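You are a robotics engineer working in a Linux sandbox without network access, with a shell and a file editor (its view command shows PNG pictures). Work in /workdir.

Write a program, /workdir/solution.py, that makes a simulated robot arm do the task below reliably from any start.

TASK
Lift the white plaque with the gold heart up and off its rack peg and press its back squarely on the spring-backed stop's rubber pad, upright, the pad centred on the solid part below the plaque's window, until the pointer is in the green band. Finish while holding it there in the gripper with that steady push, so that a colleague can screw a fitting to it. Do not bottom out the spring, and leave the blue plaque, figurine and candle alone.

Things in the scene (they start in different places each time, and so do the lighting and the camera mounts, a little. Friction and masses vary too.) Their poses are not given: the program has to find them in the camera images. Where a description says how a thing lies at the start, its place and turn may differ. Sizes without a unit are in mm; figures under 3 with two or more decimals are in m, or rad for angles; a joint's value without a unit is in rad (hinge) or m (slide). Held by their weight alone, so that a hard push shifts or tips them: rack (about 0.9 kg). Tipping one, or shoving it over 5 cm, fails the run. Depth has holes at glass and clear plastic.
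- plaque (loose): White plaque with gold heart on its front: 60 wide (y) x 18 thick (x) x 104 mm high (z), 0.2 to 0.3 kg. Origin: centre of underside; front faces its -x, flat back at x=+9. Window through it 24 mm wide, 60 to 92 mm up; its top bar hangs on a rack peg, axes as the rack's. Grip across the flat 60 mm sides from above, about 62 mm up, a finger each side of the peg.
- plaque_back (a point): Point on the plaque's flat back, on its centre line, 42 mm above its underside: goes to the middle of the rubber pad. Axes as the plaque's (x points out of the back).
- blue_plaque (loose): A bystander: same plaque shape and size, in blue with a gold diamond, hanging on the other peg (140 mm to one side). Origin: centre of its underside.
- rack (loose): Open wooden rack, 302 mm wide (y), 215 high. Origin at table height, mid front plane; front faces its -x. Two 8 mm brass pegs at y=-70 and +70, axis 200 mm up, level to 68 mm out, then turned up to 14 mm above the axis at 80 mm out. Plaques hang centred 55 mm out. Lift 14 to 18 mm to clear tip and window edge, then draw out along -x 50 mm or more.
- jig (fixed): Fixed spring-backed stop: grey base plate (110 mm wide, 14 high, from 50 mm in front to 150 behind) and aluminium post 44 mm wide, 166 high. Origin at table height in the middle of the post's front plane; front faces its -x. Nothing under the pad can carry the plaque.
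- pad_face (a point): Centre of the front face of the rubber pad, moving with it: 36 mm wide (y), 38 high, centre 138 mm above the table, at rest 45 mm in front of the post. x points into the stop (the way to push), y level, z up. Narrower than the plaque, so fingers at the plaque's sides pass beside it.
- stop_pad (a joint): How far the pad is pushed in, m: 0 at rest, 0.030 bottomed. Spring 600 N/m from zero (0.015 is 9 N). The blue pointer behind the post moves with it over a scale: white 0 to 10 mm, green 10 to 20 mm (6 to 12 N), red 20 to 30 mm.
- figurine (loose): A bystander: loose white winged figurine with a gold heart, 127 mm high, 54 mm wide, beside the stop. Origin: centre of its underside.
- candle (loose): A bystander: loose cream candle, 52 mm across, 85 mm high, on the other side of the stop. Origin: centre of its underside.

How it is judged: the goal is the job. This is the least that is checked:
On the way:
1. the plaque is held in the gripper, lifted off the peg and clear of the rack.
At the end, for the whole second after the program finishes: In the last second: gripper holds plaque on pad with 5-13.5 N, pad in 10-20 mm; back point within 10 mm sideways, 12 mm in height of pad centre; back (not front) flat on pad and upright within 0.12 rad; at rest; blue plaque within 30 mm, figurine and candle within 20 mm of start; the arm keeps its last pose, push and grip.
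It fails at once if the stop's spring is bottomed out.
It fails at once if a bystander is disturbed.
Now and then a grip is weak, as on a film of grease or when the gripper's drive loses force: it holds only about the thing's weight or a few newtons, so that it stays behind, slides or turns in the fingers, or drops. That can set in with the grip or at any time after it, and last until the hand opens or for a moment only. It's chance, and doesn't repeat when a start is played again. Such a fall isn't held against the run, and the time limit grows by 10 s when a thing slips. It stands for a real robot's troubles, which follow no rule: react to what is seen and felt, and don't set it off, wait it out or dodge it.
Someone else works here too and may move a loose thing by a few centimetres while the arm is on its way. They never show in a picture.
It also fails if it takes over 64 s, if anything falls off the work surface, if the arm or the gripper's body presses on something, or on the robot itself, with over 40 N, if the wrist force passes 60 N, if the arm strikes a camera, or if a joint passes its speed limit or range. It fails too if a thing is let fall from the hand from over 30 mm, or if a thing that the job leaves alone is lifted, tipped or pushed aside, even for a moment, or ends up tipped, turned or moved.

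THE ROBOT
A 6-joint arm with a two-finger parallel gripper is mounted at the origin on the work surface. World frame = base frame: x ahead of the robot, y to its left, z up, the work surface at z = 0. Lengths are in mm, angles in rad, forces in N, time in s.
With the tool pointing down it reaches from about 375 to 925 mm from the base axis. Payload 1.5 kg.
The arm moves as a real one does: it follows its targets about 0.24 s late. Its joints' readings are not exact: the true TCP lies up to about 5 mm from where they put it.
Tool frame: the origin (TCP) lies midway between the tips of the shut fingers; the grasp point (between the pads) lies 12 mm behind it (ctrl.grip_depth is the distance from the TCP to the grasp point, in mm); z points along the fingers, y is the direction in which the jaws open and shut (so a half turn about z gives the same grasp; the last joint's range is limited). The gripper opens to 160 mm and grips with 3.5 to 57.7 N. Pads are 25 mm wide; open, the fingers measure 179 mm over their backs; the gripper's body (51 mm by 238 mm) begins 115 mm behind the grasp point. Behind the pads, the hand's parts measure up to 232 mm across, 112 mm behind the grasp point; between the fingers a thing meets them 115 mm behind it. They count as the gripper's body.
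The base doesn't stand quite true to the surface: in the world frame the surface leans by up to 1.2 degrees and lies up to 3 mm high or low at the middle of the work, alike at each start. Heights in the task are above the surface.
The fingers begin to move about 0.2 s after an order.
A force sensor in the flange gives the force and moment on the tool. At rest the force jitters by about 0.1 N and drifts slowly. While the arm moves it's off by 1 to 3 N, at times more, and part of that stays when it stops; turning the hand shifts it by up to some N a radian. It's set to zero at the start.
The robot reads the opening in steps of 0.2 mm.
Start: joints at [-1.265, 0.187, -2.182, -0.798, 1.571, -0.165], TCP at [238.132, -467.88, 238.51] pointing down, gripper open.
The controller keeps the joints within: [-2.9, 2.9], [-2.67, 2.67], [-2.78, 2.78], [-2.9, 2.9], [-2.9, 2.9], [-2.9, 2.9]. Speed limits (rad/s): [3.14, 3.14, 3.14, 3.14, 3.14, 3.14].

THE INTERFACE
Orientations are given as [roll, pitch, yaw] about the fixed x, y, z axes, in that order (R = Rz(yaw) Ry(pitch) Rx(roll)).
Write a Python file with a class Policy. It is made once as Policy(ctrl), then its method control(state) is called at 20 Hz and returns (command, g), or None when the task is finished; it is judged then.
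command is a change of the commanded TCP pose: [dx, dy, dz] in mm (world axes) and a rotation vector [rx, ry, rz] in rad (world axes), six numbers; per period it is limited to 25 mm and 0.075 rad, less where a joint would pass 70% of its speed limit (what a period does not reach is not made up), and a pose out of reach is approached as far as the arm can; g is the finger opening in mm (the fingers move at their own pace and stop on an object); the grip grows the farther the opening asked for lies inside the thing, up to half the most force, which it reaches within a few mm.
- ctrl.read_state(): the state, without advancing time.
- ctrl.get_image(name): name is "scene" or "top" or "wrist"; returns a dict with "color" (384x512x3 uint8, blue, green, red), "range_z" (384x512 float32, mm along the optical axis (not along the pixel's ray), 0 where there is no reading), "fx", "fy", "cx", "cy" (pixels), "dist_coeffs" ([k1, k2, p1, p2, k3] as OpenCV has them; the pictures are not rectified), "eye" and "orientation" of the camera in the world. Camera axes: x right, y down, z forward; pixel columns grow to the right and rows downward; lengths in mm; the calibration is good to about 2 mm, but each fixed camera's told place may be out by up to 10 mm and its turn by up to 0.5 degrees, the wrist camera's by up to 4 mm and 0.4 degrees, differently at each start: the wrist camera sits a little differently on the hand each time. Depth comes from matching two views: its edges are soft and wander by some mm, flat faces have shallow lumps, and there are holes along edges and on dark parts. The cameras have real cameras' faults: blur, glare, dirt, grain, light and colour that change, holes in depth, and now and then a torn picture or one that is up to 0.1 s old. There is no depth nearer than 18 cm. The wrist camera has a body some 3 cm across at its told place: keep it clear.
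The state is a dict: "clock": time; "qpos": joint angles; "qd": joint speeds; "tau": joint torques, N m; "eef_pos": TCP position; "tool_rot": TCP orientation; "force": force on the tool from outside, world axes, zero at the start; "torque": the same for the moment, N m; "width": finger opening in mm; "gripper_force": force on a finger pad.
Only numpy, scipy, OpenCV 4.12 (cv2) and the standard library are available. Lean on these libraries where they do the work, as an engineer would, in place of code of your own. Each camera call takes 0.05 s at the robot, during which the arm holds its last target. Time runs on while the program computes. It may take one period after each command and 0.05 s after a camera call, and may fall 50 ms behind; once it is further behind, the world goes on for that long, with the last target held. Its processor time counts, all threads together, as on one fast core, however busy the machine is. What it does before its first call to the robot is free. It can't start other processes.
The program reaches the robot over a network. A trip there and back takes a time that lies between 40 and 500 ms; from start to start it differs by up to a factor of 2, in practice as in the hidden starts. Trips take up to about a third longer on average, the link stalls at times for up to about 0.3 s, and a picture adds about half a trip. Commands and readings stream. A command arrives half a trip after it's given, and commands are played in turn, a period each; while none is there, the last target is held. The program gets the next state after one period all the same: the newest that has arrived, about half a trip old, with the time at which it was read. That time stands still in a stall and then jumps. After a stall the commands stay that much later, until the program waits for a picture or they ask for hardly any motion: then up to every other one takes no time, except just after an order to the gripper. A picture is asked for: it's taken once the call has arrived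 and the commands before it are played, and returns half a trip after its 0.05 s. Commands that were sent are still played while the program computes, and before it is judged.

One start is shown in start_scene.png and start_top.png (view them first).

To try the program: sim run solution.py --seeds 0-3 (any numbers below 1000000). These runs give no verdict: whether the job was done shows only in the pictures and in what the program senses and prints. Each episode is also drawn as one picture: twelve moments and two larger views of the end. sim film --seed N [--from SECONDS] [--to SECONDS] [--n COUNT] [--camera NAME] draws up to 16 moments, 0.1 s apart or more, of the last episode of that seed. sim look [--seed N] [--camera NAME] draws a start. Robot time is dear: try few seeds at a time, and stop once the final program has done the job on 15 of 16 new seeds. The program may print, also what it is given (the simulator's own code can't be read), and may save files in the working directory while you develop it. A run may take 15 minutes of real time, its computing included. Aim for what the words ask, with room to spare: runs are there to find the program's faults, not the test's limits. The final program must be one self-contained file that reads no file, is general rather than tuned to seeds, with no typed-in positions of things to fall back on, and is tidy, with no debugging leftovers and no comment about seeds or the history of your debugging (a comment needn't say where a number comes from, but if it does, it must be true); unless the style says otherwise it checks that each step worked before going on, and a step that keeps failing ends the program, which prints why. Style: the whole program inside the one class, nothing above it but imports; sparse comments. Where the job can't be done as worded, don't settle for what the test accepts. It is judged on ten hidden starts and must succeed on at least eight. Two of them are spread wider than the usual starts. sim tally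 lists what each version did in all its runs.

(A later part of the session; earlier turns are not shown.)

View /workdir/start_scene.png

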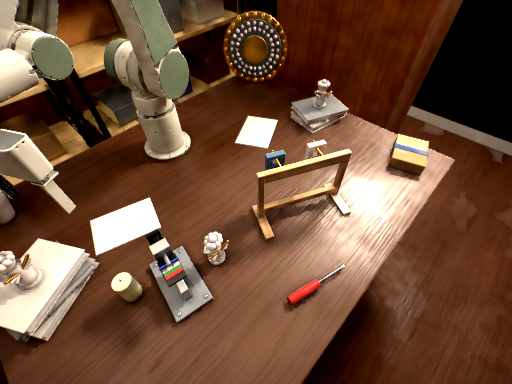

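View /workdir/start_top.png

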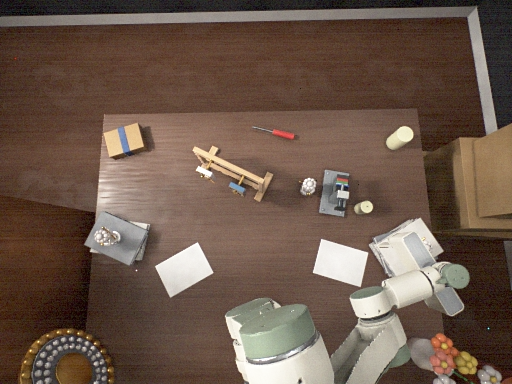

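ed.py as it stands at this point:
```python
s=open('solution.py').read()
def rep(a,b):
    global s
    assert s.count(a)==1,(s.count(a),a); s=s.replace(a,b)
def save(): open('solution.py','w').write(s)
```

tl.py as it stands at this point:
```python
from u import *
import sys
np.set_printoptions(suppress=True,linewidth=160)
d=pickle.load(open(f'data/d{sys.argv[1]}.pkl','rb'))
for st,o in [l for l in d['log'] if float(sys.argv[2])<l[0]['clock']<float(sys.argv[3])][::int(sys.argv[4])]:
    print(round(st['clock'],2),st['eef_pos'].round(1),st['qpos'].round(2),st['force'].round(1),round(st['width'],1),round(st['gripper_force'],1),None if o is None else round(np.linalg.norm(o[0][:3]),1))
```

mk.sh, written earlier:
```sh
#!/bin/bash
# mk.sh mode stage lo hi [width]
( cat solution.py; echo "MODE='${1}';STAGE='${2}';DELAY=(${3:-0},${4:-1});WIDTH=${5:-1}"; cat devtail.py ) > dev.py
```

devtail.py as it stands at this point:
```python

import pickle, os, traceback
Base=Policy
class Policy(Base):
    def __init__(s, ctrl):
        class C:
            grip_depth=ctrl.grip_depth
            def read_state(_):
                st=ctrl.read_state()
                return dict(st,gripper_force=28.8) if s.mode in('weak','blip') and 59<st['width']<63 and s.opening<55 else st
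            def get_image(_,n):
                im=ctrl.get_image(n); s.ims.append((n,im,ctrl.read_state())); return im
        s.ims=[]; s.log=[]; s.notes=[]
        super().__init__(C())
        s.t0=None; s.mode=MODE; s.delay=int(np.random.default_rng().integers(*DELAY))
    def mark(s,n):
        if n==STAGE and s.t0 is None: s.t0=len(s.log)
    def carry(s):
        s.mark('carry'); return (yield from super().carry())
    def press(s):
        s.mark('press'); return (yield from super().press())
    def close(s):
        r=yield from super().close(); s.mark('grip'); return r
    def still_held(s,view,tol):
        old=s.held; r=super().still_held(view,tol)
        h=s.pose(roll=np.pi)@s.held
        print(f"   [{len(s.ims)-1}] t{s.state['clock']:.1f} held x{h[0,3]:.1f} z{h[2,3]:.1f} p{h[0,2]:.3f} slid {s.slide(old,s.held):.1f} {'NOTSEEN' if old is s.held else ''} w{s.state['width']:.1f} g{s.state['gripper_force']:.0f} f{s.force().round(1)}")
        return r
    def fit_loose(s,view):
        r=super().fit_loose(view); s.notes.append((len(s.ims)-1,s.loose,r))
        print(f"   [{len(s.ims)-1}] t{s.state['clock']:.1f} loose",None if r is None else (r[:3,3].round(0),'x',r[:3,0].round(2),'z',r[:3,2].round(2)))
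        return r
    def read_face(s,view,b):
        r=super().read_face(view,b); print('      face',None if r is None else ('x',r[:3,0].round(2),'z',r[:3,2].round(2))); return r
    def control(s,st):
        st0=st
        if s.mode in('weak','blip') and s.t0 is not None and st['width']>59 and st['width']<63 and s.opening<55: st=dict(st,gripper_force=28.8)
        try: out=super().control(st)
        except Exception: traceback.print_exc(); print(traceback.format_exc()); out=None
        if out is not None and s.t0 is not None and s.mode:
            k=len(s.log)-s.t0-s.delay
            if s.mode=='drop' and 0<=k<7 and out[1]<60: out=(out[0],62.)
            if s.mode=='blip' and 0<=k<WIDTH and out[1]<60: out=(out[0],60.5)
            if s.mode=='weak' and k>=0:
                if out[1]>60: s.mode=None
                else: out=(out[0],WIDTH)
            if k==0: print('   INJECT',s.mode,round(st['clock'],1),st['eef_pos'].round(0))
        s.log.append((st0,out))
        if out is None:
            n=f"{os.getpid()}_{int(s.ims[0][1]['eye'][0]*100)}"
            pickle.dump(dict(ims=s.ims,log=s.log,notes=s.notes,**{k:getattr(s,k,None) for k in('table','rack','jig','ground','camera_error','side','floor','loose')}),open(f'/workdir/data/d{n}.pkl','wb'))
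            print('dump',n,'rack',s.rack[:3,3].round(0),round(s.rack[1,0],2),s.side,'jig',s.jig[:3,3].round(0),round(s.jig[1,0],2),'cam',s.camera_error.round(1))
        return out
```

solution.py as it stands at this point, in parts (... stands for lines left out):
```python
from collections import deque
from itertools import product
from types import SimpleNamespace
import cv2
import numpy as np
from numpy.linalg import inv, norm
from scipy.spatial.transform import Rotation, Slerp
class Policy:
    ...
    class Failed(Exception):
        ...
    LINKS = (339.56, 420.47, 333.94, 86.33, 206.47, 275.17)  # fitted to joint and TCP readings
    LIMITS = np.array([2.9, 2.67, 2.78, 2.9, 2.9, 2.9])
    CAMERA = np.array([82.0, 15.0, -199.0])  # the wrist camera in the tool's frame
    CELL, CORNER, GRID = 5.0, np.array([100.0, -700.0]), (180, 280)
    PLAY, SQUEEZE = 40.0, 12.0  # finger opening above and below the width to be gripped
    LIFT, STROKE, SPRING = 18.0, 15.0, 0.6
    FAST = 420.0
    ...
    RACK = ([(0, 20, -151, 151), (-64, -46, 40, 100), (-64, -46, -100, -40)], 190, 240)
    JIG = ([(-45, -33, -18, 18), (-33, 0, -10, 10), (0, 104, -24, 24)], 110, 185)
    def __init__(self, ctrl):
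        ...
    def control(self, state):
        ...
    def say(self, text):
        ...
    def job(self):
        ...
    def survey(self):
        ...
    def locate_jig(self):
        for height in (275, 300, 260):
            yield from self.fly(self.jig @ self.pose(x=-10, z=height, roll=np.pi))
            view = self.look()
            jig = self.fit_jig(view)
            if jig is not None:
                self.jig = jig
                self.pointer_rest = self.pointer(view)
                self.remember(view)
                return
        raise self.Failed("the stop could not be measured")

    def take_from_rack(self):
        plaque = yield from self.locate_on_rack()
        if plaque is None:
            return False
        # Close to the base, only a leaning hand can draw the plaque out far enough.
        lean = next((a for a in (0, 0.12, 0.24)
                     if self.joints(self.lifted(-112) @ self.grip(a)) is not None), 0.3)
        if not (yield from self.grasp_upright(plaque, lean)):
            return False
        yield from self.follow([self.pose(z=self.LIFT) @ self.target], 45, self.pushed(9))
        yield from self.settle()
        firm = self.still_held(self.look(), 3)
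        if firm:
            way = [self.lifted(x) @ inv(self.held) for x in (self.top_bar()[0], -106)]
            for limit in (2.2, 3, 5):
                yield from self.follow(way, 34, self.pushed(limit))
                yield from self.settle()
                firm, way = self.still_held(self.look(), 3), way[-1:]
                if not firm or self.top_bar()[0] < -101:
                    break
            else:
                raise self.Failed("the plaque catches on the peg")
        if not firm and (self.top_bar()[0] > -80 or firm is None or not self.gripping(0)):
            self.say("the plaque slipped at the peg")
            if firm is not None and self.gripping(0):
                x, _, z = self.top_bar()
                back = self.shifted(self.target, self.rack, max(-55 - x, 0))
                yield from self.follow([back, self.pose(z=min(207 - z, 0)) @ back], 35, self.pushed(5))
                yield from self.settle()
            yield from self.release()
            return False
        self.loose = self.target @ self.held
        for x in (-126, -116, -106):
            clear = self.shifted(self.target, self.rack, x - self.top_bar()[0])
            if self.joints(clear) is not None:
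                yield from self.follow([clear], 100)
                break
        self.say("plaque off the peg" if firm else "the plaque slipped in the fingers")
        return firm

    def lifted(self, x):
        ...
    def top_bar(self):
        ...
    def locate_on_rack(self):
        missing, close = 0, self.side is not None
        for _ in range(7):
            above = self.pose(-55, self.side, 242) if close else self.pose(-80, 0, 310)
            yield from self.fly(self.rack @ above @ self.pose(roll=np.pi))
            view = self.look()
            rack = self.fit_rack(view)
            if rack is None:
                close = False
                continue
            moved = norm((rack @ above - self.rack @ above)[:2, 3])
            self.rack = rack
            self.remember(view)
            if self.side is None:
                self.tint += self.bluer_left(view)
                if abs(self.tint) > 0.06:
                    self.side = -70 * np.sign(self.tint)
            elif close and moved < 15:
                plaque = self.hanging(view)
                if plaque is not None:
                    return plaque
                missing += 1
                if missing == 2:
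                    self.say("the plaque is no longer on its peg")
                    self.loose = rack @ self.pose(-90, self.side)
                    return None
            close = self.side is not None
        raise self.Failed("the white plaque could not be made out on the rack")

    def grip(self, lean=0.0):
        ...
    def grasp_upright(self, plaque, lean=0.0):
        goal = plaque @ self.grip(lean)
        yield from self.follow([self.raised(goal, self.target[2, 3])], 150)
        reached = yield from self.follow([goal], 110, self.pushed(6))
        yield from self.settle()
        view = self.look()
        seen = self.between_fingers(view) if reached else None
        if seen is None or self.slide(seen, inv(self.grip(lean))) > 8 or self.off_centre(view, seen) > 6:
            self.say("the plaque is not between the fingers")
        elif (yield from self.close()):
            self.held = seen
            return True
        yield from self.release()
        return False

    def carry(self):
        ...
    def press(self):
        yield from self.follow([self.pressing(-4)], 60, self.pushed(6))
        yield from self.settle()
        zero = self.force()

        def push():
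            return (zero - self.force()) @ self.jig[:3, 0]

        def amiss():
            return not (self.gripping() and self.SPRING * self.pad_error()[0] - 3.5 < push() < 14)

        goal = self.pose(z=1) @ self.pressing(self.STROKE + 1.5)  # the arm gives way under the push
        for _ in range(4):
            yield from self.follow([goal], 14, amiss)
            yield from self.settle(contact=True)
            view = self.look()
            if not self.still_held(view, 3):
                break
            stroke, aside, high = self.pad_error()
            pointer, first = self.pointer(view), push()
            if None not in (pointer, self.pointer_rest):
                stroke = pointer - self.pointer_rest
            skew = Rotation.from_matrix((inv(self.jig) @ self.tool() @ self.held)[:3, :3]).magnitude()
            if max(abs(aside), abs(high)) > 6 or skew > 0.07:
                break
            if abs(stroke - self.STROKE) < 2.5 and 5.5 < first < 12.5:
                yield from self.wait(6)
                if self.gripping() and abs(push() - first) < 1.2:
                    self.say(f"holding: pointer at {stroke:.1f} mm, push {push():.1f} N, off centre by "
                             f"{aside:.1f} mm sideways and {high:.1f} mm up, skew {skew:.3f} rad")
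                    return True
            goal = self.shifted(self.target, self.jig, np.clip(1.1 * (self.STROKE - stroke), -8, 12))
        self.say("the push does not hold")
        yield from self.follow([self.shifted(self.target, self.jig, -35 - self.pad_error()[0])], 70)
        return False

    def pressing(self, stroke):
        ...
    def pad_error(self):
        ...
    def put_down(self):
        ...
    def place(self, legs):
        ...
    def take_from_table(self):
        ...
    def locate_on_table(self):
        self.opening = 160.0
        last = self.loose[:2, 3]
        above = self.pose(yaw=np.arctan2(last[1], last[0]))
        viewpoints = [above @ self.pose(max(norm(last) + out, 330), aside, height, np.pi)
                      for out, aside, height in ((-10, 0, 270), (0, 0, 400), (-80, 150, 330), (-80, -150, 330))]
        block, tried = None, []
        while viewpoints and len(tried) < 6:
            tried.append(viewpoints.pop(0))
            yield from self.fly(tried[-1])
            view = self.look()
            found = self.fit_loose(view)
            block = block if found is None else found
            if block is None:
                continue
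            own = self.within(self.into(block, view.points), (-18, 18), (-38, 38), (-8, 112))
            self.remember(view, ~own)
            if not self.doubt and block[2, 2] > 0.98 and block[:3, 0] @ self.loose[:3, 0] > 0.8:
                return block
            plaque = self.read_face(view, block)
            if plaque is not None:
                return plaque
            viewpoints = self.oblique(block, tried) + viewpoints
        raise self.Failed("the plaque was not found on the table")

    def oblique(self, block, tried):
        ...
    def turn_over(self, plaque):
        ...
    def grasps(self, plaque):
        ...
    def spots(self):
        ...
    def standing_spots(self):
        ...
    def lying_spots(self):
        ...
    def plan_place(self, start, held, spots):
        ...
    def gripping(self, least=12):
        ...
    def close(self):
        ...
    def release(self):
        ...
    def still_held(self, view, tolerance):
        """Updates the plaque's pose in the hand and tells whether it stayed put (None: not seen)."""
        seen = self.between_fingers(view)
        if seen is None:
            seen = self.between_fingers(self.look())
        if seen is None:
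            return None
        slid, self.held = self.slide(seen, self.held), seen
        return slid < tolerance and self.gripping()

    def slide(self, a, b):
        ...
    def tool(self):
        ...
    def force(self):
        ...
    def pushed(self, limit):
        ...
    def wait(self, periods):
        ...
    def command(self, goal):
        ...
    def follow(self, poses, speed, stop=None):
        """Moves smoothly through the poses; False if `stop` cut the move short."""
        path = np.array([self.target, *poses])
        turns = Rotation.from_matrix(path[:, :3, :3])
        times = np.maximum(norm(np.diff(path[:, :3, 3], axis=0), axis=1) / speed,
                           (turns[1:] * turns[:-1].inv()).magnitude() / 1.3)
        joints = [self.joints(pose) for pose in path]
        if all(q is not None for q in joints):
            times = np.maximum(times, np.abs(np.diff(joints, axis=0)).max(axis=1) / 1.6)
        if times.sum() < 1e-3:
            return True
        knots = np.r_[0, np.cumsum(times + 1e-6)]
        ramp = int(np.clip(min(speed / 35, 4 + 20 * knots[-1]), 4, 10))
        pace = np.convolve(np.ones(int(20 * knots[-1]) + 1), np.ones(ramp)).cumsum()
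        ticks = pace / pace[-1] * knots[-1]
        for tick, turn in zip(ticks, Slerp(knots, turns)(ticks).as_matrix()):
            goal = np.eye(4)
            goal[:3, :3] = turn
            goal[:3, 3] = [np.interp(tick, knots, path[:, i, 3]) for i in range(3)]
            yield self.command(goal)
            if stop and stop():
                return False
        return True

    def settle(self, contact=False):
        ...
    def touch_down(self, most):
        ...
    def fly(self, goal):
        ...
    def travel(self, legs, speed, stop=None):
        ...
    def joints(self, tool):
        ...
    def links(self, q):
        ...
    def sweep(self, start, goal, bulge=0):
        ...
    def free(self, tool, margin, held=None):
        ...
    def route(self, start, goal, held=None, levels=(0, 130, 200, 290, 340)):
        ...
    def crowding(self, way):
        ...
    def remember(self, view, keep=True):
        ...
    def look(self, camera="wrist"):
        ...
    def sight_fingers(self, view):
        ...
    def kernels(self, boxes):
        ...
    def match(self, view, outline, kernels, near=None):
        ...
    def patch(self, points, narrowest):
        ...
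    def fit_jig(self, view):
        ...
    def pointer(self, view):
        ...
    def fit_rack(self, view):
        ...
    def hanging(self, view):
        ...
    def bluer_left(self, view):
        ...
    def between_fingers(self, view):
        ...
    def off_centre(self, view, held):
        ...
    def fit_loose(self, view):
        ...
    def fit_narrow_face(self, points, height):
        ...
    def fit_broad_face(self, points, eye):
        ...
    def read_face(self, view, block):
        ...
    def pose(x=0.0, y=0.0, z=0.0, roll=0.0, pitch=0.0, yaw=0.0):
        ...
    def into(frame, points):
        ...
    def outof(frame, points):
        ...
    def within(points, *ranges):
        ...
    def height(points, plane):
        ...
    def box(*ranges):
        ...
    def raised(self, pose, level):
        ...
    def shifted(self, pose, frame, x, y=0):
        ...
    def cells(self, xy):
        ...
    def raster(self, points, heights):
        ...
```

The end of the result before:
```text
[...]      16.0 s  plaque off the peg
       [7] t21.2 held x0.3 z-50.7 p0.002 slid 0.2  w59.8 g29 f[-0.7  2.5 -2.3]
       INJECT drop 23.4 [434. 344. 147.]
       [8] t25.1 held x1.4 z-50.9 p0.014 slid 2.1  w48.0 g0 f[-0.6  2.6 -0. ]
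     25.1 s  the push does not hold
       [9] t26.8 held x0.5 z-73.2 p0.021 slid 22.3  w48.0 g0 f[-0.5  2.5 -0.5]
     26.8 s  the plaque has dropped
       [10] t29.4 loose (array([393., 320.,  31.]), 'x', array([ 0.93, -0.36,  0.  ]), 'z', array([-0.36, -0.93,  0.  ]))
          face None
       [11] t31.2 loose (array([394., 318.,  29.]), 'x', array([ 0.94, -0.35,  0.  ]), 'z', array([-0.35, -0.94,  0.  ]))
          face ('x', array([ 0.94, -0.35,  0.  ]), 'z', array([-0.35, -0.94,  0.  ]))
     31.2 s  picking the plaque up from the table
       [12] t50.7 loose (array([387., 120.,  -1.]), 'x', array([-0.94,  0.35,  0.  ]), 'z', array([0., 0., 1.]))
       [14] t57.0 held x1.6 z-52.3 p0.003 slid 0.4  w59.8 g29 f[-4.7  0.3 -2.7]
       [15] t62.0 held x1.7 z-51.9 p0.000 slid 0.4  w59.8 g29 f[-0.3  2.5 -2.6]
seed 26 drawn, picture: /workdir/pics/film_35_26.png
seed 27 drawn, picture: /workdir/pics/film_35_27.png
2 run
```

```bash
cd /workdir; python3 - <<'E'
from ed import *
rep('''                self.remember(view)
                return
''','''                self.remember(view)
                # The wrist camera knows the table's height better than the fixed ones.
                shift = self.pose(z=-jig[2, 3])
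                self.table, self.target, self.jig = self.table @ inv(shift), shift @ self.target, shift @ jig
                return
''')
rep('''            yield from self.follow([goal], 14, amiss)
''','''            yield from self.follow([goal], 14, amiss)
            if not self.gripping(0):
                break
''')
rep('''        yield from self.settle()
        view = self.look()
        self.still_held(view, 0)
        plaque = self.tool() @ self.held
        between = self.within(self.into(view.tool, view.points), (-30, 30), (-22, 22), (-45, 60))
        if not self.gripping(0) or (between & view.solid).sum() < 150:
''','''        holding = self.gripping(0)
        if holding:
            yield from self.settle()
            view = self.look()
            self.still_held(view, 0)
            between = self.within(self.into(view.tool, view.points), (-30, 30), (-22, 22), (-45, 60))
            holding = self.gripping(0) and (between & view.solid).sum() > 150
        plaque = self.tool() @ self.held
        if not holding:
''')
rep('''        seen = self.between_fingers(view)
        if seen is None:
            seen =''','''        if not self.gripping(0):
            return None
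        seen = self.between_fingers(view)
        if seen is None:
            seen =''')
rep('''        if not firm and (self.top_bar()[0] > -80 or firm is None or not self.gripping(0)):''','''        if firm is None or (not firm and self.top_bar()[0] > -80):''')
rep("if firm is not None and self.gripping(0):","if firm is not None:")
rep("min(speed / 35, 4 + 20 * knots[-1]), 4, 10)","min(speed / 50, 4 + 10 * knots[-1]), 4, 8)")
rep('''        block, tried = None, []
''','''        facing = self.pose(*last, 250, np.pi, yaw=np.arctan2(self.loose[1, 0], self.loose[0, 0]))
        if self.loose[2, 3] < 20 and self.loose[2, 2] > 0.98 and self.joints(facing) is not None:
            viewpoints.insert(0, facing)
        block, tried = None, []
''')
save()
E
python3 - <<'E'
t=open('/workdir/devtail.py').read()
t=t.replace("""        s.t0=None;""","""        s.t0=None;""")
open('/workdir/devtail.py','w').write(t)
E
./mk.sh drop press 30 50; sim run dev.py --seeds 27-28; sed -n 1,330p solution.py
```

```text
seed 27: ran (67.3 s, 0.51 s of it while the program computed)
  peaks (forces smoothed over 0.04 s; joint_speed as a share of its limit): {'wrist_N': 9.23, 'joint_speed': 0.46}
  printed:
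       [5] t13.1 held x-0.1 z-53.4 p-0.001 slid 2.4  w59.8 g29 f[-0.1  2.4 -2.7]
       [6] t15.6 held x0.1 z-53.3 p0.001 slid 0.4  w59.8 g29 f[-0.1  2.2 -2.8]
     16.0 s  plaque off the peg
       [7] t21.1 held x0.0 z-53.1 p-0.000 slid 0.2  w59.8 g29 f[-0.5  2.2 -2.2]
       INJECT drop 22.8 [430. 346. 148.]
       [8] t24.5 held x0.0 z-53.1 p-0.000 slid 0.0 NOTSEEN w48.0 g0 f[-0.7  2.6 -0.6]
     24.5 s  the push does not hold
     25.4 s  the plaque has dropped
       [9] t27.8 loose (array([405., 182.,   8.]), 'x', array([ 0.01,  0.01, -1.  ]), 'z', array([0.2 , 0.98, 0.01]))
          face ('x', array([ 0.01,  0.01, -1.  ]), 'z', array([-0.2 , -0.98, -0.01]))
     27.8 s  picking the plaque up from the table
       [10] t44.6 loose (array([355., 185.,  -1.]), 'x', array([ 0.55, -0.84,  0.  ]), 'z', array([0., 0., 1.]))
       [12] t49.3 held x-0.6 z-76.5 p-0.001 slid 23.9  w60.0 g12 f[-0.1  0.8 -1.3]
       [13] t49.6 held x-0.9 z-76.7 p0.002 slid 0.3  w60.0 g12 f[-0.2  0.8 -1.3]
       [14] t53.1 loose (array([355., 184.,  -2.]), 'x', array([ 0.57, -0.82,  0.  ]), 'z', array([0., 0., 1.]))
       [16] t57.8 held x-1.2 z-52.4 p0.004 slid 0.2  w60.0 g29 f[-0.2  0.9 -2.7]
       [17] t61.5 held x-1.0 z-52.1 p0.001 slid 0.4  w60.0 g29 f[-0.4  2.9 -2.4]
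       [18] t65.6 held x-1.5 z-52.3 p0.008 slid 0.5  w60.0 g29 f[-9.6  2.   1. ]
     65.9 s  holding: pointer at 14.0 mm, push 8.5 N, off centre by 0.4 mm sideways and -0.2 mm up, skew 0.013 rad
    dump 13563_30750 rack [ 588. -114.   -3.] -0.33 70.0 jig [485. 334.   0.] -0.16 cam [0.3 1.2 2.3]
seed 28: stopped at 64.00 s: out of time (64.0 s, 0.58 s of it while the program computed)
  peaks (forces smoothed over 0.04 s; joint_speed as a share of its limit): {'wrist_N': 32.15, 'joint_speed': 0.51}
  printed:
       [5] t11.1 held x0.8 z-51.1 p-0.012 slid 0.5  w59.8 g29 f[-0.1  1.2 -2.6]
       [6] t13.4 held x0.5 z-51.0 p-0.005 slid 0.2  w59.8 g29 f[-0.3  1.2 -2.6]
     13.8 s  plaque off the peg
       [7] t18.3 held x0.6 z-50.8 p-0.006 slid 0.2  w59.8 g29 f[-0.   1.5 -2.5]
       INJECT drop 20.4 [ 492. -156.  152.]
       [8] t22.0 held x0.6 z-50.8 p-0.006 slid 0.0 NOTSEEN w48.0 g0 f[-0.2  1.2  0.1]
     22.0 s  the push does not hold
     22.9 s  the plaque has dropped
       [9] t25.0 loose (array([ 411., -126.,    9.]), 'x', array([ 0.  , -0.01, -1.  ]), 'z', array([-0.61,  0.79, -0.01]))
          face ('x', array([-0.  ,  0.01,  1.  ]), 'z', array([-0.61,  0.79, -0.01]))
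     25.0 s  picking the plaque up from the table
       [10] t39.7 loose (array([369., -81.,   9.]), 'x', array([-0.  , -0.01, -1.  ]), 'z', array([ 0.62,  0.78, -0.01]))
          face ('x', array([0.  , 0.01, 1.  ]), 'z', array([ 0.62,  0.78, -0.01]))
     39.7 s  picking the plaque up from the table
       [11] t57.6 loose (array([ 340., -283.,   -0.]), 'x', array([-0.91, -0.4 ,  0.  ]), 'z', array([0., 0., 1.]))
       [13] t62.1 held x-1.5 z-52.7 p-0.002 slid 0.3  w59.8 g29 f[-1.5  0.  -2.3]
seed 27 drawn, picture: /workdir/pics/film_37_27.png
seed 28 drawn, picture: /workdir/pics/film_37_28.png
2 run
from collections import deque
from itertools import product
from types import SimpleNamespace

import cv2
import numpy as np
from numpy.linalg import inv, norm
from scipy.spatial.transform import Rotation, Slerp


class Policy:
    """Takes the white plaque off its peg and holds it against the spring stop.

    Poses are 4x4 matrices in a frame levelled to the work surface, in mm.
    Steps are generators that yield one command per period.
    """

    class Failed(Exception):
        pass

    LINKS = (339.56, 420.47, 333.94, 86.33, 206.47, 275.17)  # fitted to joint and TCP readings
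    LIMITS = np.array([2.9, 2.67, 2.78, 2.9, 2.9, 2.9])
    CAMERA = np.array([82.0, 15.0, -199.0])  # the wrist camera in the tool's frame
    CELL, CORNER, GRID = 5.0, np.array([100.0, -700.0]), (180, 280)
    PLAY, SQUEEZE = 40.0, 12.0  # finger opening above and below the width to be gripped
    LIFT, STROKE, SPRING = 18.0, 15.0, 0.6
    FAST = 420.0
    # Outlines from above: boxes (x0, x1, y0, y1) and the band of heights they lie in.
    RACK = ([(0, 20, -151, 151), (-64, -46, 40, 100), (-64, -46, -100, -40)], 190, 240)
    JIG = ([(-45, -33, -18, 18), (-33, 0, -10, 10), (0, 104, -24, 24)], 110, 185)

    def __init__(self, ctrl):
        cv2.setNumThreads(1)
        self.yaws = np.arange(-1.4, 1.41, 0.07)
        self.rack_kernels = self.kernels(self.RACK[0])
        self.jig_kernels = self.kernels(self.JIG[0])
        self.plaque_points = self.box((-9, 9), (-30, 30), (0, 104))
        self.finger_points = self.box((-12, 12), (0, 10), (-115, 0))
        self.body_points = np.vstack([self.box((-26, 26), (-119, 119), (-200, -123)),
                                      self.box((-45, 45), (-45, 45), (-330, -200)),
                                      self.box((30, 105), (-10, 40), (-220, -178))])
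        self.ctrl = ctrl
        self.table = np.eye(4)
        self.rays = {}
        self.camera_error = None
        self.history = deque(maxlen=5)
        self.span = 60.0
        self.opening = self.span + self.PLAY
        self.side = None  # y of the white plaque's peg
        self.loose = None  # where the plaque was last known, once off the peg
        self.doubt = False  # whether a standing plaque may be the wrong way up or round
        self.held = None  # the plaque in the tool's frame
        self.steps = self.job()

    def control(self, state):
        self.state = state
        if not self.history or state["clock"] > self.history[-1]["clock"]:
            self.history.append(state)
        try:
            return next(self.steps), self.opening
        except StopIteration:
            return None
        except self.Failed as why:
            self.say(f"giving up: {why}")
            return None

    def say(self, text):
        print(f"{self.state['clock']:5.1f} s  {text}")

    # ---- the job

    def job(self):
        yield from self.survey()
        yield from self.locate_jig()
        for _ in range(7):
            take = self.take_from_rack if self.loose is None else self.take_from_table
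            if (yield from take()) and (yield from self.carry()) and (yield from self.press()):
                return
            if self.held is not None:
                yield from self.put_down()
        raise self.Failed("the plaque could not be gripped and kept in the hand")

    def survey(self):
        for camera in ("top", "top", "scene", "top"):
            self.table = np.eye(4)
            view = self.look(camera)
            a, b, c = view.plane
            self.table = self.pose(z=c, roll=np.arctan(b), pitch=-np.arctan(a))
            view.points = self.into(self.table, view.points)
            self.rack = self.match(view, self.RACK, self.rack_kernels)
            self.jig = self.match(view, self.JIG, self.jig_kernels)
            if self.rack is not None and self.jig is not None:
                break
            yield from self.wait(3)
        else:
            raise self.Failed("rack or stop not found in the fixed cameras")
        self.target = self.tool()
        self.tint = self.bluer_left(view)
        # Rack and stop enter the height map later, from the more exact wrist pictures.
        rest = ~self.within(self.into(self.rack, view.points), (-110, 90), (-180, 180))
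        rest &= ~self.within(self.into(self.jig, view.points), (-80, 170), (-70, 70))
        self.ground = np.zeros(self.GRID, np.float32)
        self.remember(view, rest)
        yield from self.follow([self.raised(self.target, 285)], self.FAST)

    def locate_jig(self):
        for height in (275, 300, 260):
            yield from self.fly(self.jig @ self.pose(x=-10, z=height, roll=np.pi))
            view = self.look()
            jig = self.fit_jig(view)
            if jig is not None:
                self.jig = jig
                self.pointer_rest = self.pointer(view)
                self.remember(view)
                # The wrist camera knows the table's height better than the fixed ones.
                shift = self.pose(z=-jig[2, 3])
                self.table, self.target, self.jig = self.table @ inv(shift), shift @ self.target, shift @ jig
                return
        raise self.Failed("the stop could not be measured")

    def take_from_rack(self):
        plaque = yield from self.locate_on_rack()
        if plaque is None:
            return False
        # Close to the base, only a leaning hand can draw the plaque out far enough.
        lean = next((a for a in (0, 0.12, 0.24)
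                     if self.joints(self.lifted(-112) @ self.grip(a)) is not None), 0.3)
        if not (yield from self.grasp_upright(plaque, lean)):
            return False
        yield from self.follow([self.pose(z=self.LIFT) @ self.target], 45, self.pushed(9))
        yield from self.settle()
        firm = self.still_held(self.look(), 3)
        if firm:
            way = [self.lifted(x) @ inv(self.held) for x in (self.top_bar()[0], -106)]
            for limit in (2.2, 3, 5):
                yield from self.follow(way, 34, self.pushed(limit))
                yield from self.settle()
                firm, way = self.still_held(self.look(), 3), way[-1:]
                if not firm or self.top_bar()[0] < -101:
                    break
            else:
                raise self.Failed("the plaque catches on the peg")
        if firm is None or (not firm and self.top_bar()[0] > -80):
            self.say("the plaque slipped at the peg")
            if firm is not None:
                x, _, z = self.top_bar()
                back = self.shifted(self.target, self.rack, max(-55 - x, 0))
                yield from self.follow([back, self.pose(z=min(207 - z, 0)) @ back], 35, self.pushed(5))
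                yield from self.settle()
            yield from self.release()
            return False
        self.loose = self.target @ self.held
        for x in (-126, -116, -106):
            clear = self.shifted(self.target, self.rack, x - self.top_bar()[0])
            if self.joints(clear) is not None:
                yield from self.follow([clear], 100)
                break
        self.say("plaque off the peg" if firm else "the plaque slipped in the fingers")
        return firm

    def lifted(self, x):
        """The plaque, square to the rack, with its window centred on the peg and clear of the tip."""
        return self.rack @ self.pose(x, self.side, 204 - 92 + self.LIFT)

    def top_bar(self):
        """The underside of the held plaque's top bar, in the rack's frame."""
        return self.into(self.rack, (self.tool() @ self.held @ self.pose(z=92))[:3, 3])

    def locate_on_rack(self):
        missing, close = 0, self.side is not None
        for _ in range(7):
            above = self.pose(-55, self.side, 242) if close else self.pose(-80, 0, 310)
            yield from self.fly(self.rack @ above @ self.pose(roll=np.pi))
            view = self.look()
            rack = self.fit_rack(view)
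            if rack is None:
                close = False
                continue
            moved = norm((rack @ above - self.rack @ above)[:2, 3])
            self.rack = rack
            self.remember(view)
            if self.side is None:
                self.tint += self.bluer_left(view)
                if abs(self.tint) > 0.06:
                    self.side = -70 * np.sign(self.tint)
            elif close and moved < 15:
                plaque = self.hanging(view)
                if plaque is not None:
                    return plaque
                missing += 1
                if missing == 2:
                    self.say("the plaque is no longer on its peg")
                    self.loose = rack @ self.pose(-90, self.side)
                    return None
            close = self.side is not None
        raise self.Failed("the white plaque could not be made out on the rack")

    def grip(self, lean=0.0):
        """The tool in the plaque's frame, gripping from above."""
        return self.pose(z=62, pitch=lean) @ self.pose(z=-self.ctrl.grip_depth, roll=np.pi)

    def grasp_upright(self, plaque, lean=0.0):
        goal = plaque @ self.grip(lean)
        yield from self.follow([self.raised(goal, self.target[2, 3])], 150)
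        reached = yield from self.follow([goal], 110, self.pushed(6))
        yield from self.settle()
        view = self.look()
        seen = self.between_fingers(view) if reached else None
        if seen is None or self.slide(seen, inv(self.grip(lean))) > 8 or self.off_centre(view, seen) > 6:
            self.say("the plaque is not between the fingers")
        elif (yield from self.close()):
            self.held = seen
            return True
        yield from self.release()
        return False

    def carry(self):
        legs = self.route(self.target, self.pressing(-30), self.held, levels=(200, 290, 340))
        if legs is None:
            raise self.Failed("no free way to the stop")
        if (yield from self.travel(legs, 180, lambda: not self.gripping())):
            yield from self.settle()
            if self.still_held(self.look(), 4):
                return True
        self.say("the plaque slipped on the way")
        return False

    def press(self):
        yield from self.follow([self.pressing(-4)], 60, self.pushed(6))
        yield from self.settle()
        zero = self.force()

        def push():
            return (zero - self.force()) @ self.jig[:3, 0]

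        def amiss():
            return not (self.gripping() and self.SPRING * self.pad_error()[0] - 3.5 < push() < 14)

        goal = self.pose(z=1) @ self.pressing(self.STROKE + 1.5)  # the arm gives way under the push
        for _ in range(4):
            yield from self.follow([goal], 14, amiss)
            if not self.gripping(0):
                break
            yield from self.settle(contact=True)
            view = self.look()
            if not self.still_held(view, 3):
                break
            stroke, aside, high = self.pad_error()
            pointer, first = self.pointer(view), push()
            if None not in (pointer, self.pointer_rest):
                stroke = pointer - self.pointer_rest
            skew = Rotation.from_matrix((inv(self.jig) @ self.tool() @ self.held)[:3, :3]).magnitude()
            if max(abs(aside), abs(high)) > 6 or skew > 0.07:
                break
            if abs(stroke - self.STROKE) < 2.5 and 5.5 < first < 12.5:
                yield from self.wait(6)
                if self.gripping() and abs(push() - first) < 1.2:
                    self.say(f"holding: pointer at {stroke:.1f} mm, push {push():.1f} N, off centre by "
                             f"{aside:.1f} mm sideways and {high:.1f} mm up, skew {skew:.3f} rad")
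                    return True
            goal = self.shifted(self.target, self.jig, np.clip(1.1 * (self.STROKE - stroke), -8, 12))
        self.say("the push does not hold")
        yield from self.follow([self.shifted(self.target, self.jig, -35 - self.pad_error()[0])], 70)
        return False

    def pressing(self, stroke):
        return self.jig @ self.pose(-45 - 9 + stroke, 0, 138 - 42) @ inv(self.held)

    def pad_error(self):
        back = self.tool() @ self.held @ self.pose(9, 0, 42)
        return self.into(self.jig, back[:3, 3]) - [-45, 0, 138]

    # ---- after a slip

    def put_down(self):
        """Stands a badly held plaque on the table, so that it can be gripped anew."""
        holding = self.gripping(0)
        if holding:
            yield from self.settle()
            view = self.look()
            self.still_held(view, 0)
            between = self.within(self.into(view.tool, view.points), (-30, 30), (-22, 22), (-45, 60))
            holding = self.gripping(0) and (between & view.solid).sum() > 150
        plaque = self.tool() @ self.held
        if not holding:
            self.say("the plaque has dropped")
            self.loose, self.held = plaque, None
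        elif plaque[2, 3] < 35 and plaque[2, 2] > 0.995:
            yield from self.place([])
        else:
            plan = self.plan_place(self.target, self.held, self.standing_spots())
            if plan is None:
                raise self.Failed("no room to put the plaque down")
            yield from self.place(plan)

    def place(self, legs):
        if (yield from self.travel(legs, 250, lambda: not self.gripping(0))):
            yield from self.settle()
            yield from self.touch_down(40)
        self.loose, self.doubt = self.tool() @ self.held, False
        yield from self.release()

    def take_from_table(self):
        plaque = self.loose = yield from self.locate_on_table()
        self.span = 60.0 if abs(plaque[2, 1]) < 0.7 else 18.0
        self.opening = self.span + self.PLAY
        if plaque[2, 2] > 0.98 and self.free(plaque @ self.grip(), 1):
            legs = self.route(self.target, self.pose(z=85) @ plaque @ self.grip())
            if legs:
                yield from self.travel(legs, self.FAST)
                if not (yield from self.grasp_upright(plaque)):
                    self.doubt = True
                    return False
                yield from self.follow([self.pose(z=25) @ self.target], 80)
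                yield from self.settle()
                return self.still_held(self.look(), 3)
        yield from self.turn_over(plaque)
        return False

    def locate_on_table(self):
        self.opening = 160.0
        last = self.loose[:2, 3]
        above = self.pose(yaw=np.arctan2(last[1], last[0]))
        viewpoints = [above @ self.pose(max(norm(last) + out, 330), aside, height, np.pi)
                      for out, aside, height in ((-10, 0, 270), (0, 0, 400), (-80, 150, 330), (-80, -150, 330))]
        facing = self.pose(*last, 250, np.pi, yaw=np.arctan2(self.loose[1, 0], self.loose[0, 0]))
        if self.loose[2, 3] < 20 and self.loose[2, 2] > 0.98 and self.joints(facing) is not None:
            viewpoints.insert(0, facing)
        block, tried = None, []
        while viewpoints and len(tried) < 6:
```

```bash
cd /workdir; ./mk.sh drop press 30 50; sed -i "s/        if out is None:\$/        if out is None or (st['clock']>62.5 and not hasattr(s,'dd') and not setattr(s,'dd',1)):/" devtail.py; python3 tl.py 13563_30750 24 58 8 | cut -c1-120; sim film --seed 28 --from 25 --to 60 --n 16
```

View /workdir/pics/part_2_28.png

```text
24.01 [441.1 343.8 148.8] [ 0.52  0.46 -2.18 -1.06  1.55  0.68] [-0.5  2.4 -0.4] 48.0 0.0 0.0
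24.64 [441.1 343.8 148.7] [ 0.52  0.46 -2.18 -1.06  1.55  0.68] [-0.5  2.6 -0.4] 48.0 0.0 3.3
25.07 [433.1 344.6 148.2] [ 0.53  0.45 -2.19 -1.07  1.55  0.69] [-0.   3.2 -0.3] 48.0 0.0 3.3
25.47 [408.4 349.3 148.5] [ 0.56  0.43 -2.24 -1.1   1.55  0.72] [-0.1  2.7  0.3] 48.0 0.0 9.2
25.87 [394.3 350.  165.8] [ 0.57  0.37 -2.25 -1.03  1.55  0.74] [-0.4  2.1 -2.3] 71.6 0.0 3.1
26.27 [396.6 354.  252.2] [ 0.58  0.17 -2.14 -0.75  1.55  0.73] [-0.6  2.8  0.4] 152.3 0.0 1.3
26.68 [396.9 350.6 260.3] [ 0.57  0.16 -2.13 -0.71  1.55  0.47] [-1.1  3.1  0.1] 160.0 0.0 0.9
27.07 [402.4 345.9 265.8] [ 0.56  0.15 -2.11 -0.69  1.55  0.02] [-1.6  4.   0.7] 160.0 0.0 0.0
27.48 [405.  344.4 268. ] [ 0.55  0.15 -2.11 -0.68  1.55 -0.13] [-2.   4.1 -0.4] 160.0 0.0 0.0
28.23 [406.3 343.3 268.3] [ 0.55  0.15 -2.11 -0.68  1.55 -0.13] [-1.8  4.3 -0.4] 156.7 0.0 8.6
28.63 [393.7 310.6 249. ] [ 0.47  0.11 -2.24 -0.79  1.62  0.06] [-1.1  2.5 -0.1] 100.5 0.0 6.6
29.02 [378.7 275.7 229.9] [ 0.37  0.07 -2.39 -0.91  1.7   0.31] [-1.4  3.  -0.4] 100.0 0.0 3.7
29.41 [365.3 238.  210.2] [ 0.22  0.06 -2.55 -1.08  1.81  0.65] [ 0.6  2.5 -0.5] 100.0 0.0 2.7
29.83 [369.3 214.5 198.6] [ 0.08  0.11 -2.66 -1.26  1.94  1.04] [-0.3  0.4 -0.6] 100.0 0.0 3.5
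30.23 [391.8 205.7 198. ] [-0.02  0.21 -2.71 -1.42  2.06  1.46] [-0.4  1.  -1.1] 100.0 0.0 3.2
30.62 [409.3 203.6 201.3] [-0.07  0.28 -2.72 -1.53  2.12  1.7 ] [-1.   0.2 -0.5] 100.0 0.0 12.9
31.02 [414.3 202.5 147.2] [-0.07  0.62 -2.75 -1.91  2.13  1.72] [-1.4 -0.4 -0.9] 100.0 0.0 1.6
31.43 [411.6 201.   66.9] [-0.08  1.05 -2.72 -2.3   2.13  1.72] [-0.7 -0.3 -1.3] 100.0 0.0 4.7
31.83 [414.3 212.5  42.1] [-0.05  1.17 -2.68 -2.39  2.13  1.76] [-0.7 -0.5 -0.5] 100.0 0.0 0.0
32.23 [415.1 231.3  16.2] [ 0.    1.26 -2.61 -2.44  2.12  1.81] [-0.7 -0.2 -1.3] 100.0 0.0 0.0
32.62 [415.8 233.4  13.5] [ 0.01  1.27 -2.6  -2.45  2.12  1.82] [-1.2 -0.6 -0.6] 100.0 0.0 0.6
32.92 [415.6 233.6  11.9] [ 0.01  1.28 -2.6  -2.45  2.12  1.82] [-1.4 -0.5 -0.7] 100.0 0.0 0.0
33.42 [415.6 233.6   9.9] [ 0.01  1.28 -2.6  -2.45  2.12  1.82] [-1.4  0.1 -1. ] 100.0 0.0 0.2
33.82 [415.5 233.6   7.3] [ 0.01  1.29 -2.59 -2.46  2.12  1.82] [-0.9 -0.3 -0.9] 100.0 0.0 0.4
34.23 [416.1 233.6   8.4] [ 0.01  1.29 -2.59 -2.46  2.12  1.82] [-1.2 -0.3 -0.6] 100.0 0.0 0.0
34.62 [415.6 233.7   9.2] [ 0.01  1.28 -2.59 -2.45  2.12  1.82] [-1.  -0.1 -0.9] 59.5 28.8 0.0
35.02 [415.4 233.5   9.3] [ 0.01  1.28 -2.59 -2.45  2.12  1.82] [-0.8  0.3 -2.6] 59.5 28.8 7.5
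35.39 [415.4 233.6  41. ] [ 0.01  1.17 -2.65 -2.39  2.12  1.82] [-1.5  0.1 -4.3] 59.5 28.8 9.6
35.81 [413.9 234.4  86.3] [ 0.01  0.97 -2.7  -2.24  2.12  1.82] [-2.1 -0.1 -5.4] 59.5 28.8 9.6
36.12 [413.5 236.  156. ] [ 0.02  0.6  -2.72 -1.89  2.12  1.83] [-0.8 -0.2 -3.6] 59.5 28.8 12.2
36.62 [409.5 235.9 196. ] [ 0.02  0.36 -2.69 -1.62  2.1   1.83] [-0.5 -0.4 -3.3] 59.5 28.8 9.5
37.03 [359.9 219.  148.2] [ 0.16  0.33 -2.7  -1.49  1.84  1.86] [ 0.1 -1.2 -2.9] 59.5 28.8 4.0
37.42 [305.4 180.9 116. ] [ 0.4   0.3  -2.67 -1.28  1.43  1.94] [-1.5 -0.6 -2. ] 59.5 28.8 10.7
37.8 [304.9 161.6 134.6] [ 0.63  0.29 -2.58 -1.01  1.05  2.03] [-0.9  0.1 -2.4] 59.5 28.8 7.1
38.23 [340.3 187.8 188. ] [ 0.84  0.3  -2.46 -0.77  0.68  2.08] [-0.9  0.8 -0.2] 59.5 28.8 11.8
38.62 [348.7 195.2 149.7] [ 0.86  0.48 -2.47 -0.95  0.63  2.09] [-0.1  0.9 -0.1] 59.5 28.8 0.0
39.0 [347.4 192.8  70.6] [ 0.86  0.79 -2.48 -1.26  0.63  2.08] [-0.5 -0.8 -2.4] 59.5 28.8 0.0
39.42 [350.6 193.4  60. ] [ 0.86  0.84 -2.48 -1.32  0.62  2.08] [-0.8  0.4 -0.4] 59.5 28.8 0.6
39.83 [350.7 192.8  58.5] [ 0.86  0.85 -2.48 -1.32  0.61  2.08] [-0.6  0.8 -0.8] 59.5 28.8 0.5
40.23 [350.8 192.7  55.7] [ 0.86  0.86 -2.48 -1.33  0.61  2.08] [-0.2  0.9 -0.2] 59.5 28.8 0.5
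40.63 [350.9 192.6  53. ] [ 0.86  0.87 -2.47 -1.34  0.61  2.08] [-0.3  1.2 -0.4] 59.5 28.8 0.4
41.03 [350.9 192.6  50.4] [ 0.86  0.88 -2.47 -1.35  0.61  2.08] [ 0.2  0.5 -0.7] 59.5 28.8 0.4
41.43 [352.6 192.7  49.9] [ 0.86  0.89 -2.47 -1.36  0.61  2.08] [-2.4  0.3  9.5] 59.5 28.9 0.0
41.82 [351.1 193.   49.6] [ 0.86  0.88 -2.47 -1.35  0.62  2.08] [-0.4  0.6  1.9] 89.9 0.0 4.6
42.22 [346.2 194.9  52.4] [ 0.87  0.85 -2.46 -1.29  0.62  2.1 ] [-0.1 -0.2  1.1] 100.0 0.0 1.0
42.62 [327.6 227.5  78.2] [ 0.94  0.69 -2.4  -0.99  0.67  2.2 ] [-0.4  0.9  1.2] 104.4 0.0 8.2
43.03 [331.1 208.9 112.4] [ 0.78  0.47 -2.41 -0.91  0.9   1.98] [-0.6  0.4  0.5] 159.8 0.0 11.6
43.43 [339.6 194.7 186. ] [ 0.5   0.11 -2.45 -0.82  1.28  1.58] [ 0.2 -0.3  0.5] 160.0 0.0 1.7
43.81 [347.5 193.4 244.3] [ 0.33 -0.12 -2.47 -0.77  1.52  1.34] [-0.3  0.1  0.4] 160.0 0.0 0.0
44.21 [349.5 196.2 249.8] [ 0.31 -0.13 -2.47 -0.76  1.55  1.31] [ 0.1  0.7 -0.2] 160.0 0.0 0.0
44.85 [350.5 196.4 251. ] [ 0.31 -0.13 -2.46 -0.76  1.55  1.31] [-0.5  0.5 -0.1] 160.0 0.0 12.1
45.28 [362.8 196.1 200.4] [ 0.3   0.05 -2.54 -1.03  1.55  1.29] [1.2 0.7 0.3] 101.2 0.0 2.8
45.67 [356.8 188.8 140. ] [ 0.29  0.29 -2.64 -1.36  1.55  1.28] [-0.6  0.1 -0.4] 100.0 0.0 5.3
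46.08 [358.1 188.2 109.7] [ 0.28  0.45 -2.68 -1.57  1.55  1.28] [0.1 0.8 0.4] 100.0 0.0 5.3
46.48 [358.6 187.3  65.9] [ 0.28  0.69 -2.69 -1.81  1.55  1.27] [0.5 0.8 0.6] 100.0 0.0 0.0
46.88 [356.2 186.4  51.1] [ 0.28  0.77 -2.7  -1.9   1.55  1.27] [-0.2  0.5  0.1] 100.0 0.0 0.0
47.52 [354.7 186.   50.3] [ 0.28  0.77 -2.7  -1.9   1.55  1.27] [ 0.1  0.7 -0.3] 100.0 0.0 0.0
47.91 [354.7 185.9  50.3] [ 0.28  0.77 -2.7  -1.9   1.55  1.27] [ 0.1  0.5 -0.5] 64.8 0.0 0.0
48.33 [354.8 186.   50.4] [ 0.28  0.77 -2.7  -1.9   1.55  1.27] [ 0.2  1.  -0.2] 60.0 11.6 3.6
48.69 [354.2 185.9  62.8] [ 0.28  0.7  -2.7  -1.84  1.55  1.27] [-0.7  1.  -1.4] 60.0 11.6 0.0
49.37 [354.  186.3  74.9] [ 0.28  0.64 -2.7  -1.77  1.55  1.27] [-0.4  0.8 -1.1] 60.0 11.6 0.0
49.98 [354.5 186.5  75.2] [ 0.28  0.64 -2.7  -1.77  1.55  1.27] [-0.9  0.4 -0.4] 60.0 11.6 0.0
50.39 [354.9 186.6  72.5] [ 0.28  0.65 -2.7  -1.78  1.55  1.27] [0.2 1.1 0.5] 60.0 11.6 0.0
50.69 [354.7 186.5  73.9] [ 0.28  0.65 -2.7  -1.78  1.55  1.27] [-0.8  0.8 -0.3] 85.3 0.0 6.9
51.19 [351.9 185.6  80.2] [ 0.28  0.6  -2.7  -1.72  1.55  1.27] [-0.5 -0.2 -1.6] 100.0 0.0 3.4
51.57 [353.2 187.1 126.6] [ 0.28  0.36 -2.67 -1.47  1.55  1.28] [ 0.1  0.7 -0.9] 101.5 0.0 11.9
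51.98 [351.6 188.  188.7] [ 0.29  0.07 -2.59 -1.08  1.55  1.28] [-0.4  0.9 -0.6] 159.5 0.0 0.2
52.38 [350.7 189.2 246.1] [ 0.29 -0.13 -2.48 -0.79  1.55  1.28] [ 0.5  0.2 -0.4] 160.0 0.0 0.0
52.78 [352.5 190.4 250.1] [ 0.29 -0.13 -2.47 -0.76  1.55  1.29] [-0.1  0.9 -0.2] 160.0 0.0 0.0
53.44 [355.3 191.3 250.5] [ 0.29 -0.13 -2.47 -0.78  1.55  1.29] [0.  0.2 0.3] 156.7 0.0 13.4
53.85 [363.5 192.7 190.3] [ 0.29  0.09 -2.56 -1.08  1.55  1.27] [-0.4  1.1 -0.6] 100.3 0.0 1.4
54.23 [355.9 188.6 137.4] [ 0.29  0.3  -2.65 -1.38  1.55  1.25] [ 0.   0.7 -0.7] 100.0 0.0 5.3
54.65 [357.2 188.2 103.2] [ 0.28  0.49 -2.68 -1.61  1.55  1.25] [-0.2  0.3  0.1] 100.0 0.0 5.3
55.04 [357.5 187.3  61.5] [ 0.28  0.71 -2.69 -1.84  1.55  1.25] [ 0.1  0.9 -0.5] 100.0 0.0 0.0
55.44 [355.5 186.   51. ] [ 0.28  0.77 -2.7  -1.9   1.55  1.25] [ 0.1  0.7 -0.2] 100.0 0.0 0.0
56.11 [354.3 185.4  50.2] [ 0.28  0.77 -2.7  -1.91  1.55  1.25] [-0.4  0.8  0.3] 100.0 0.0 0.0
56.5 [354.3 185.5  50.2] [ 0.28  0.77 -2.7  -1.91  1.55  1.25] [-0.1  0.6  0.1] 60.0 28.7 0.0
56.9 [354.  185.3  50.3] [ 0.28  0.77 -2.7  -1.9   1.55  1.25] [ 0.7  0.9 -2. ] 60.0 28.7 2.7
57.3 [354.6 185.5  70.4] [ 0.28  0.67 -2.7  -1.8   1.55  1.25] [-0.3  0.8 -2.6] 60.0 28.7 0.0
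57.95 [353.9 185.8  75. ] [ 0.28  0.64 -2.7  -1.77  1.55  1.25] [-0.2  0.7 -2.6] 60.0 28.7 8.4
picture: /workdir/pics/part_2_28.png
```

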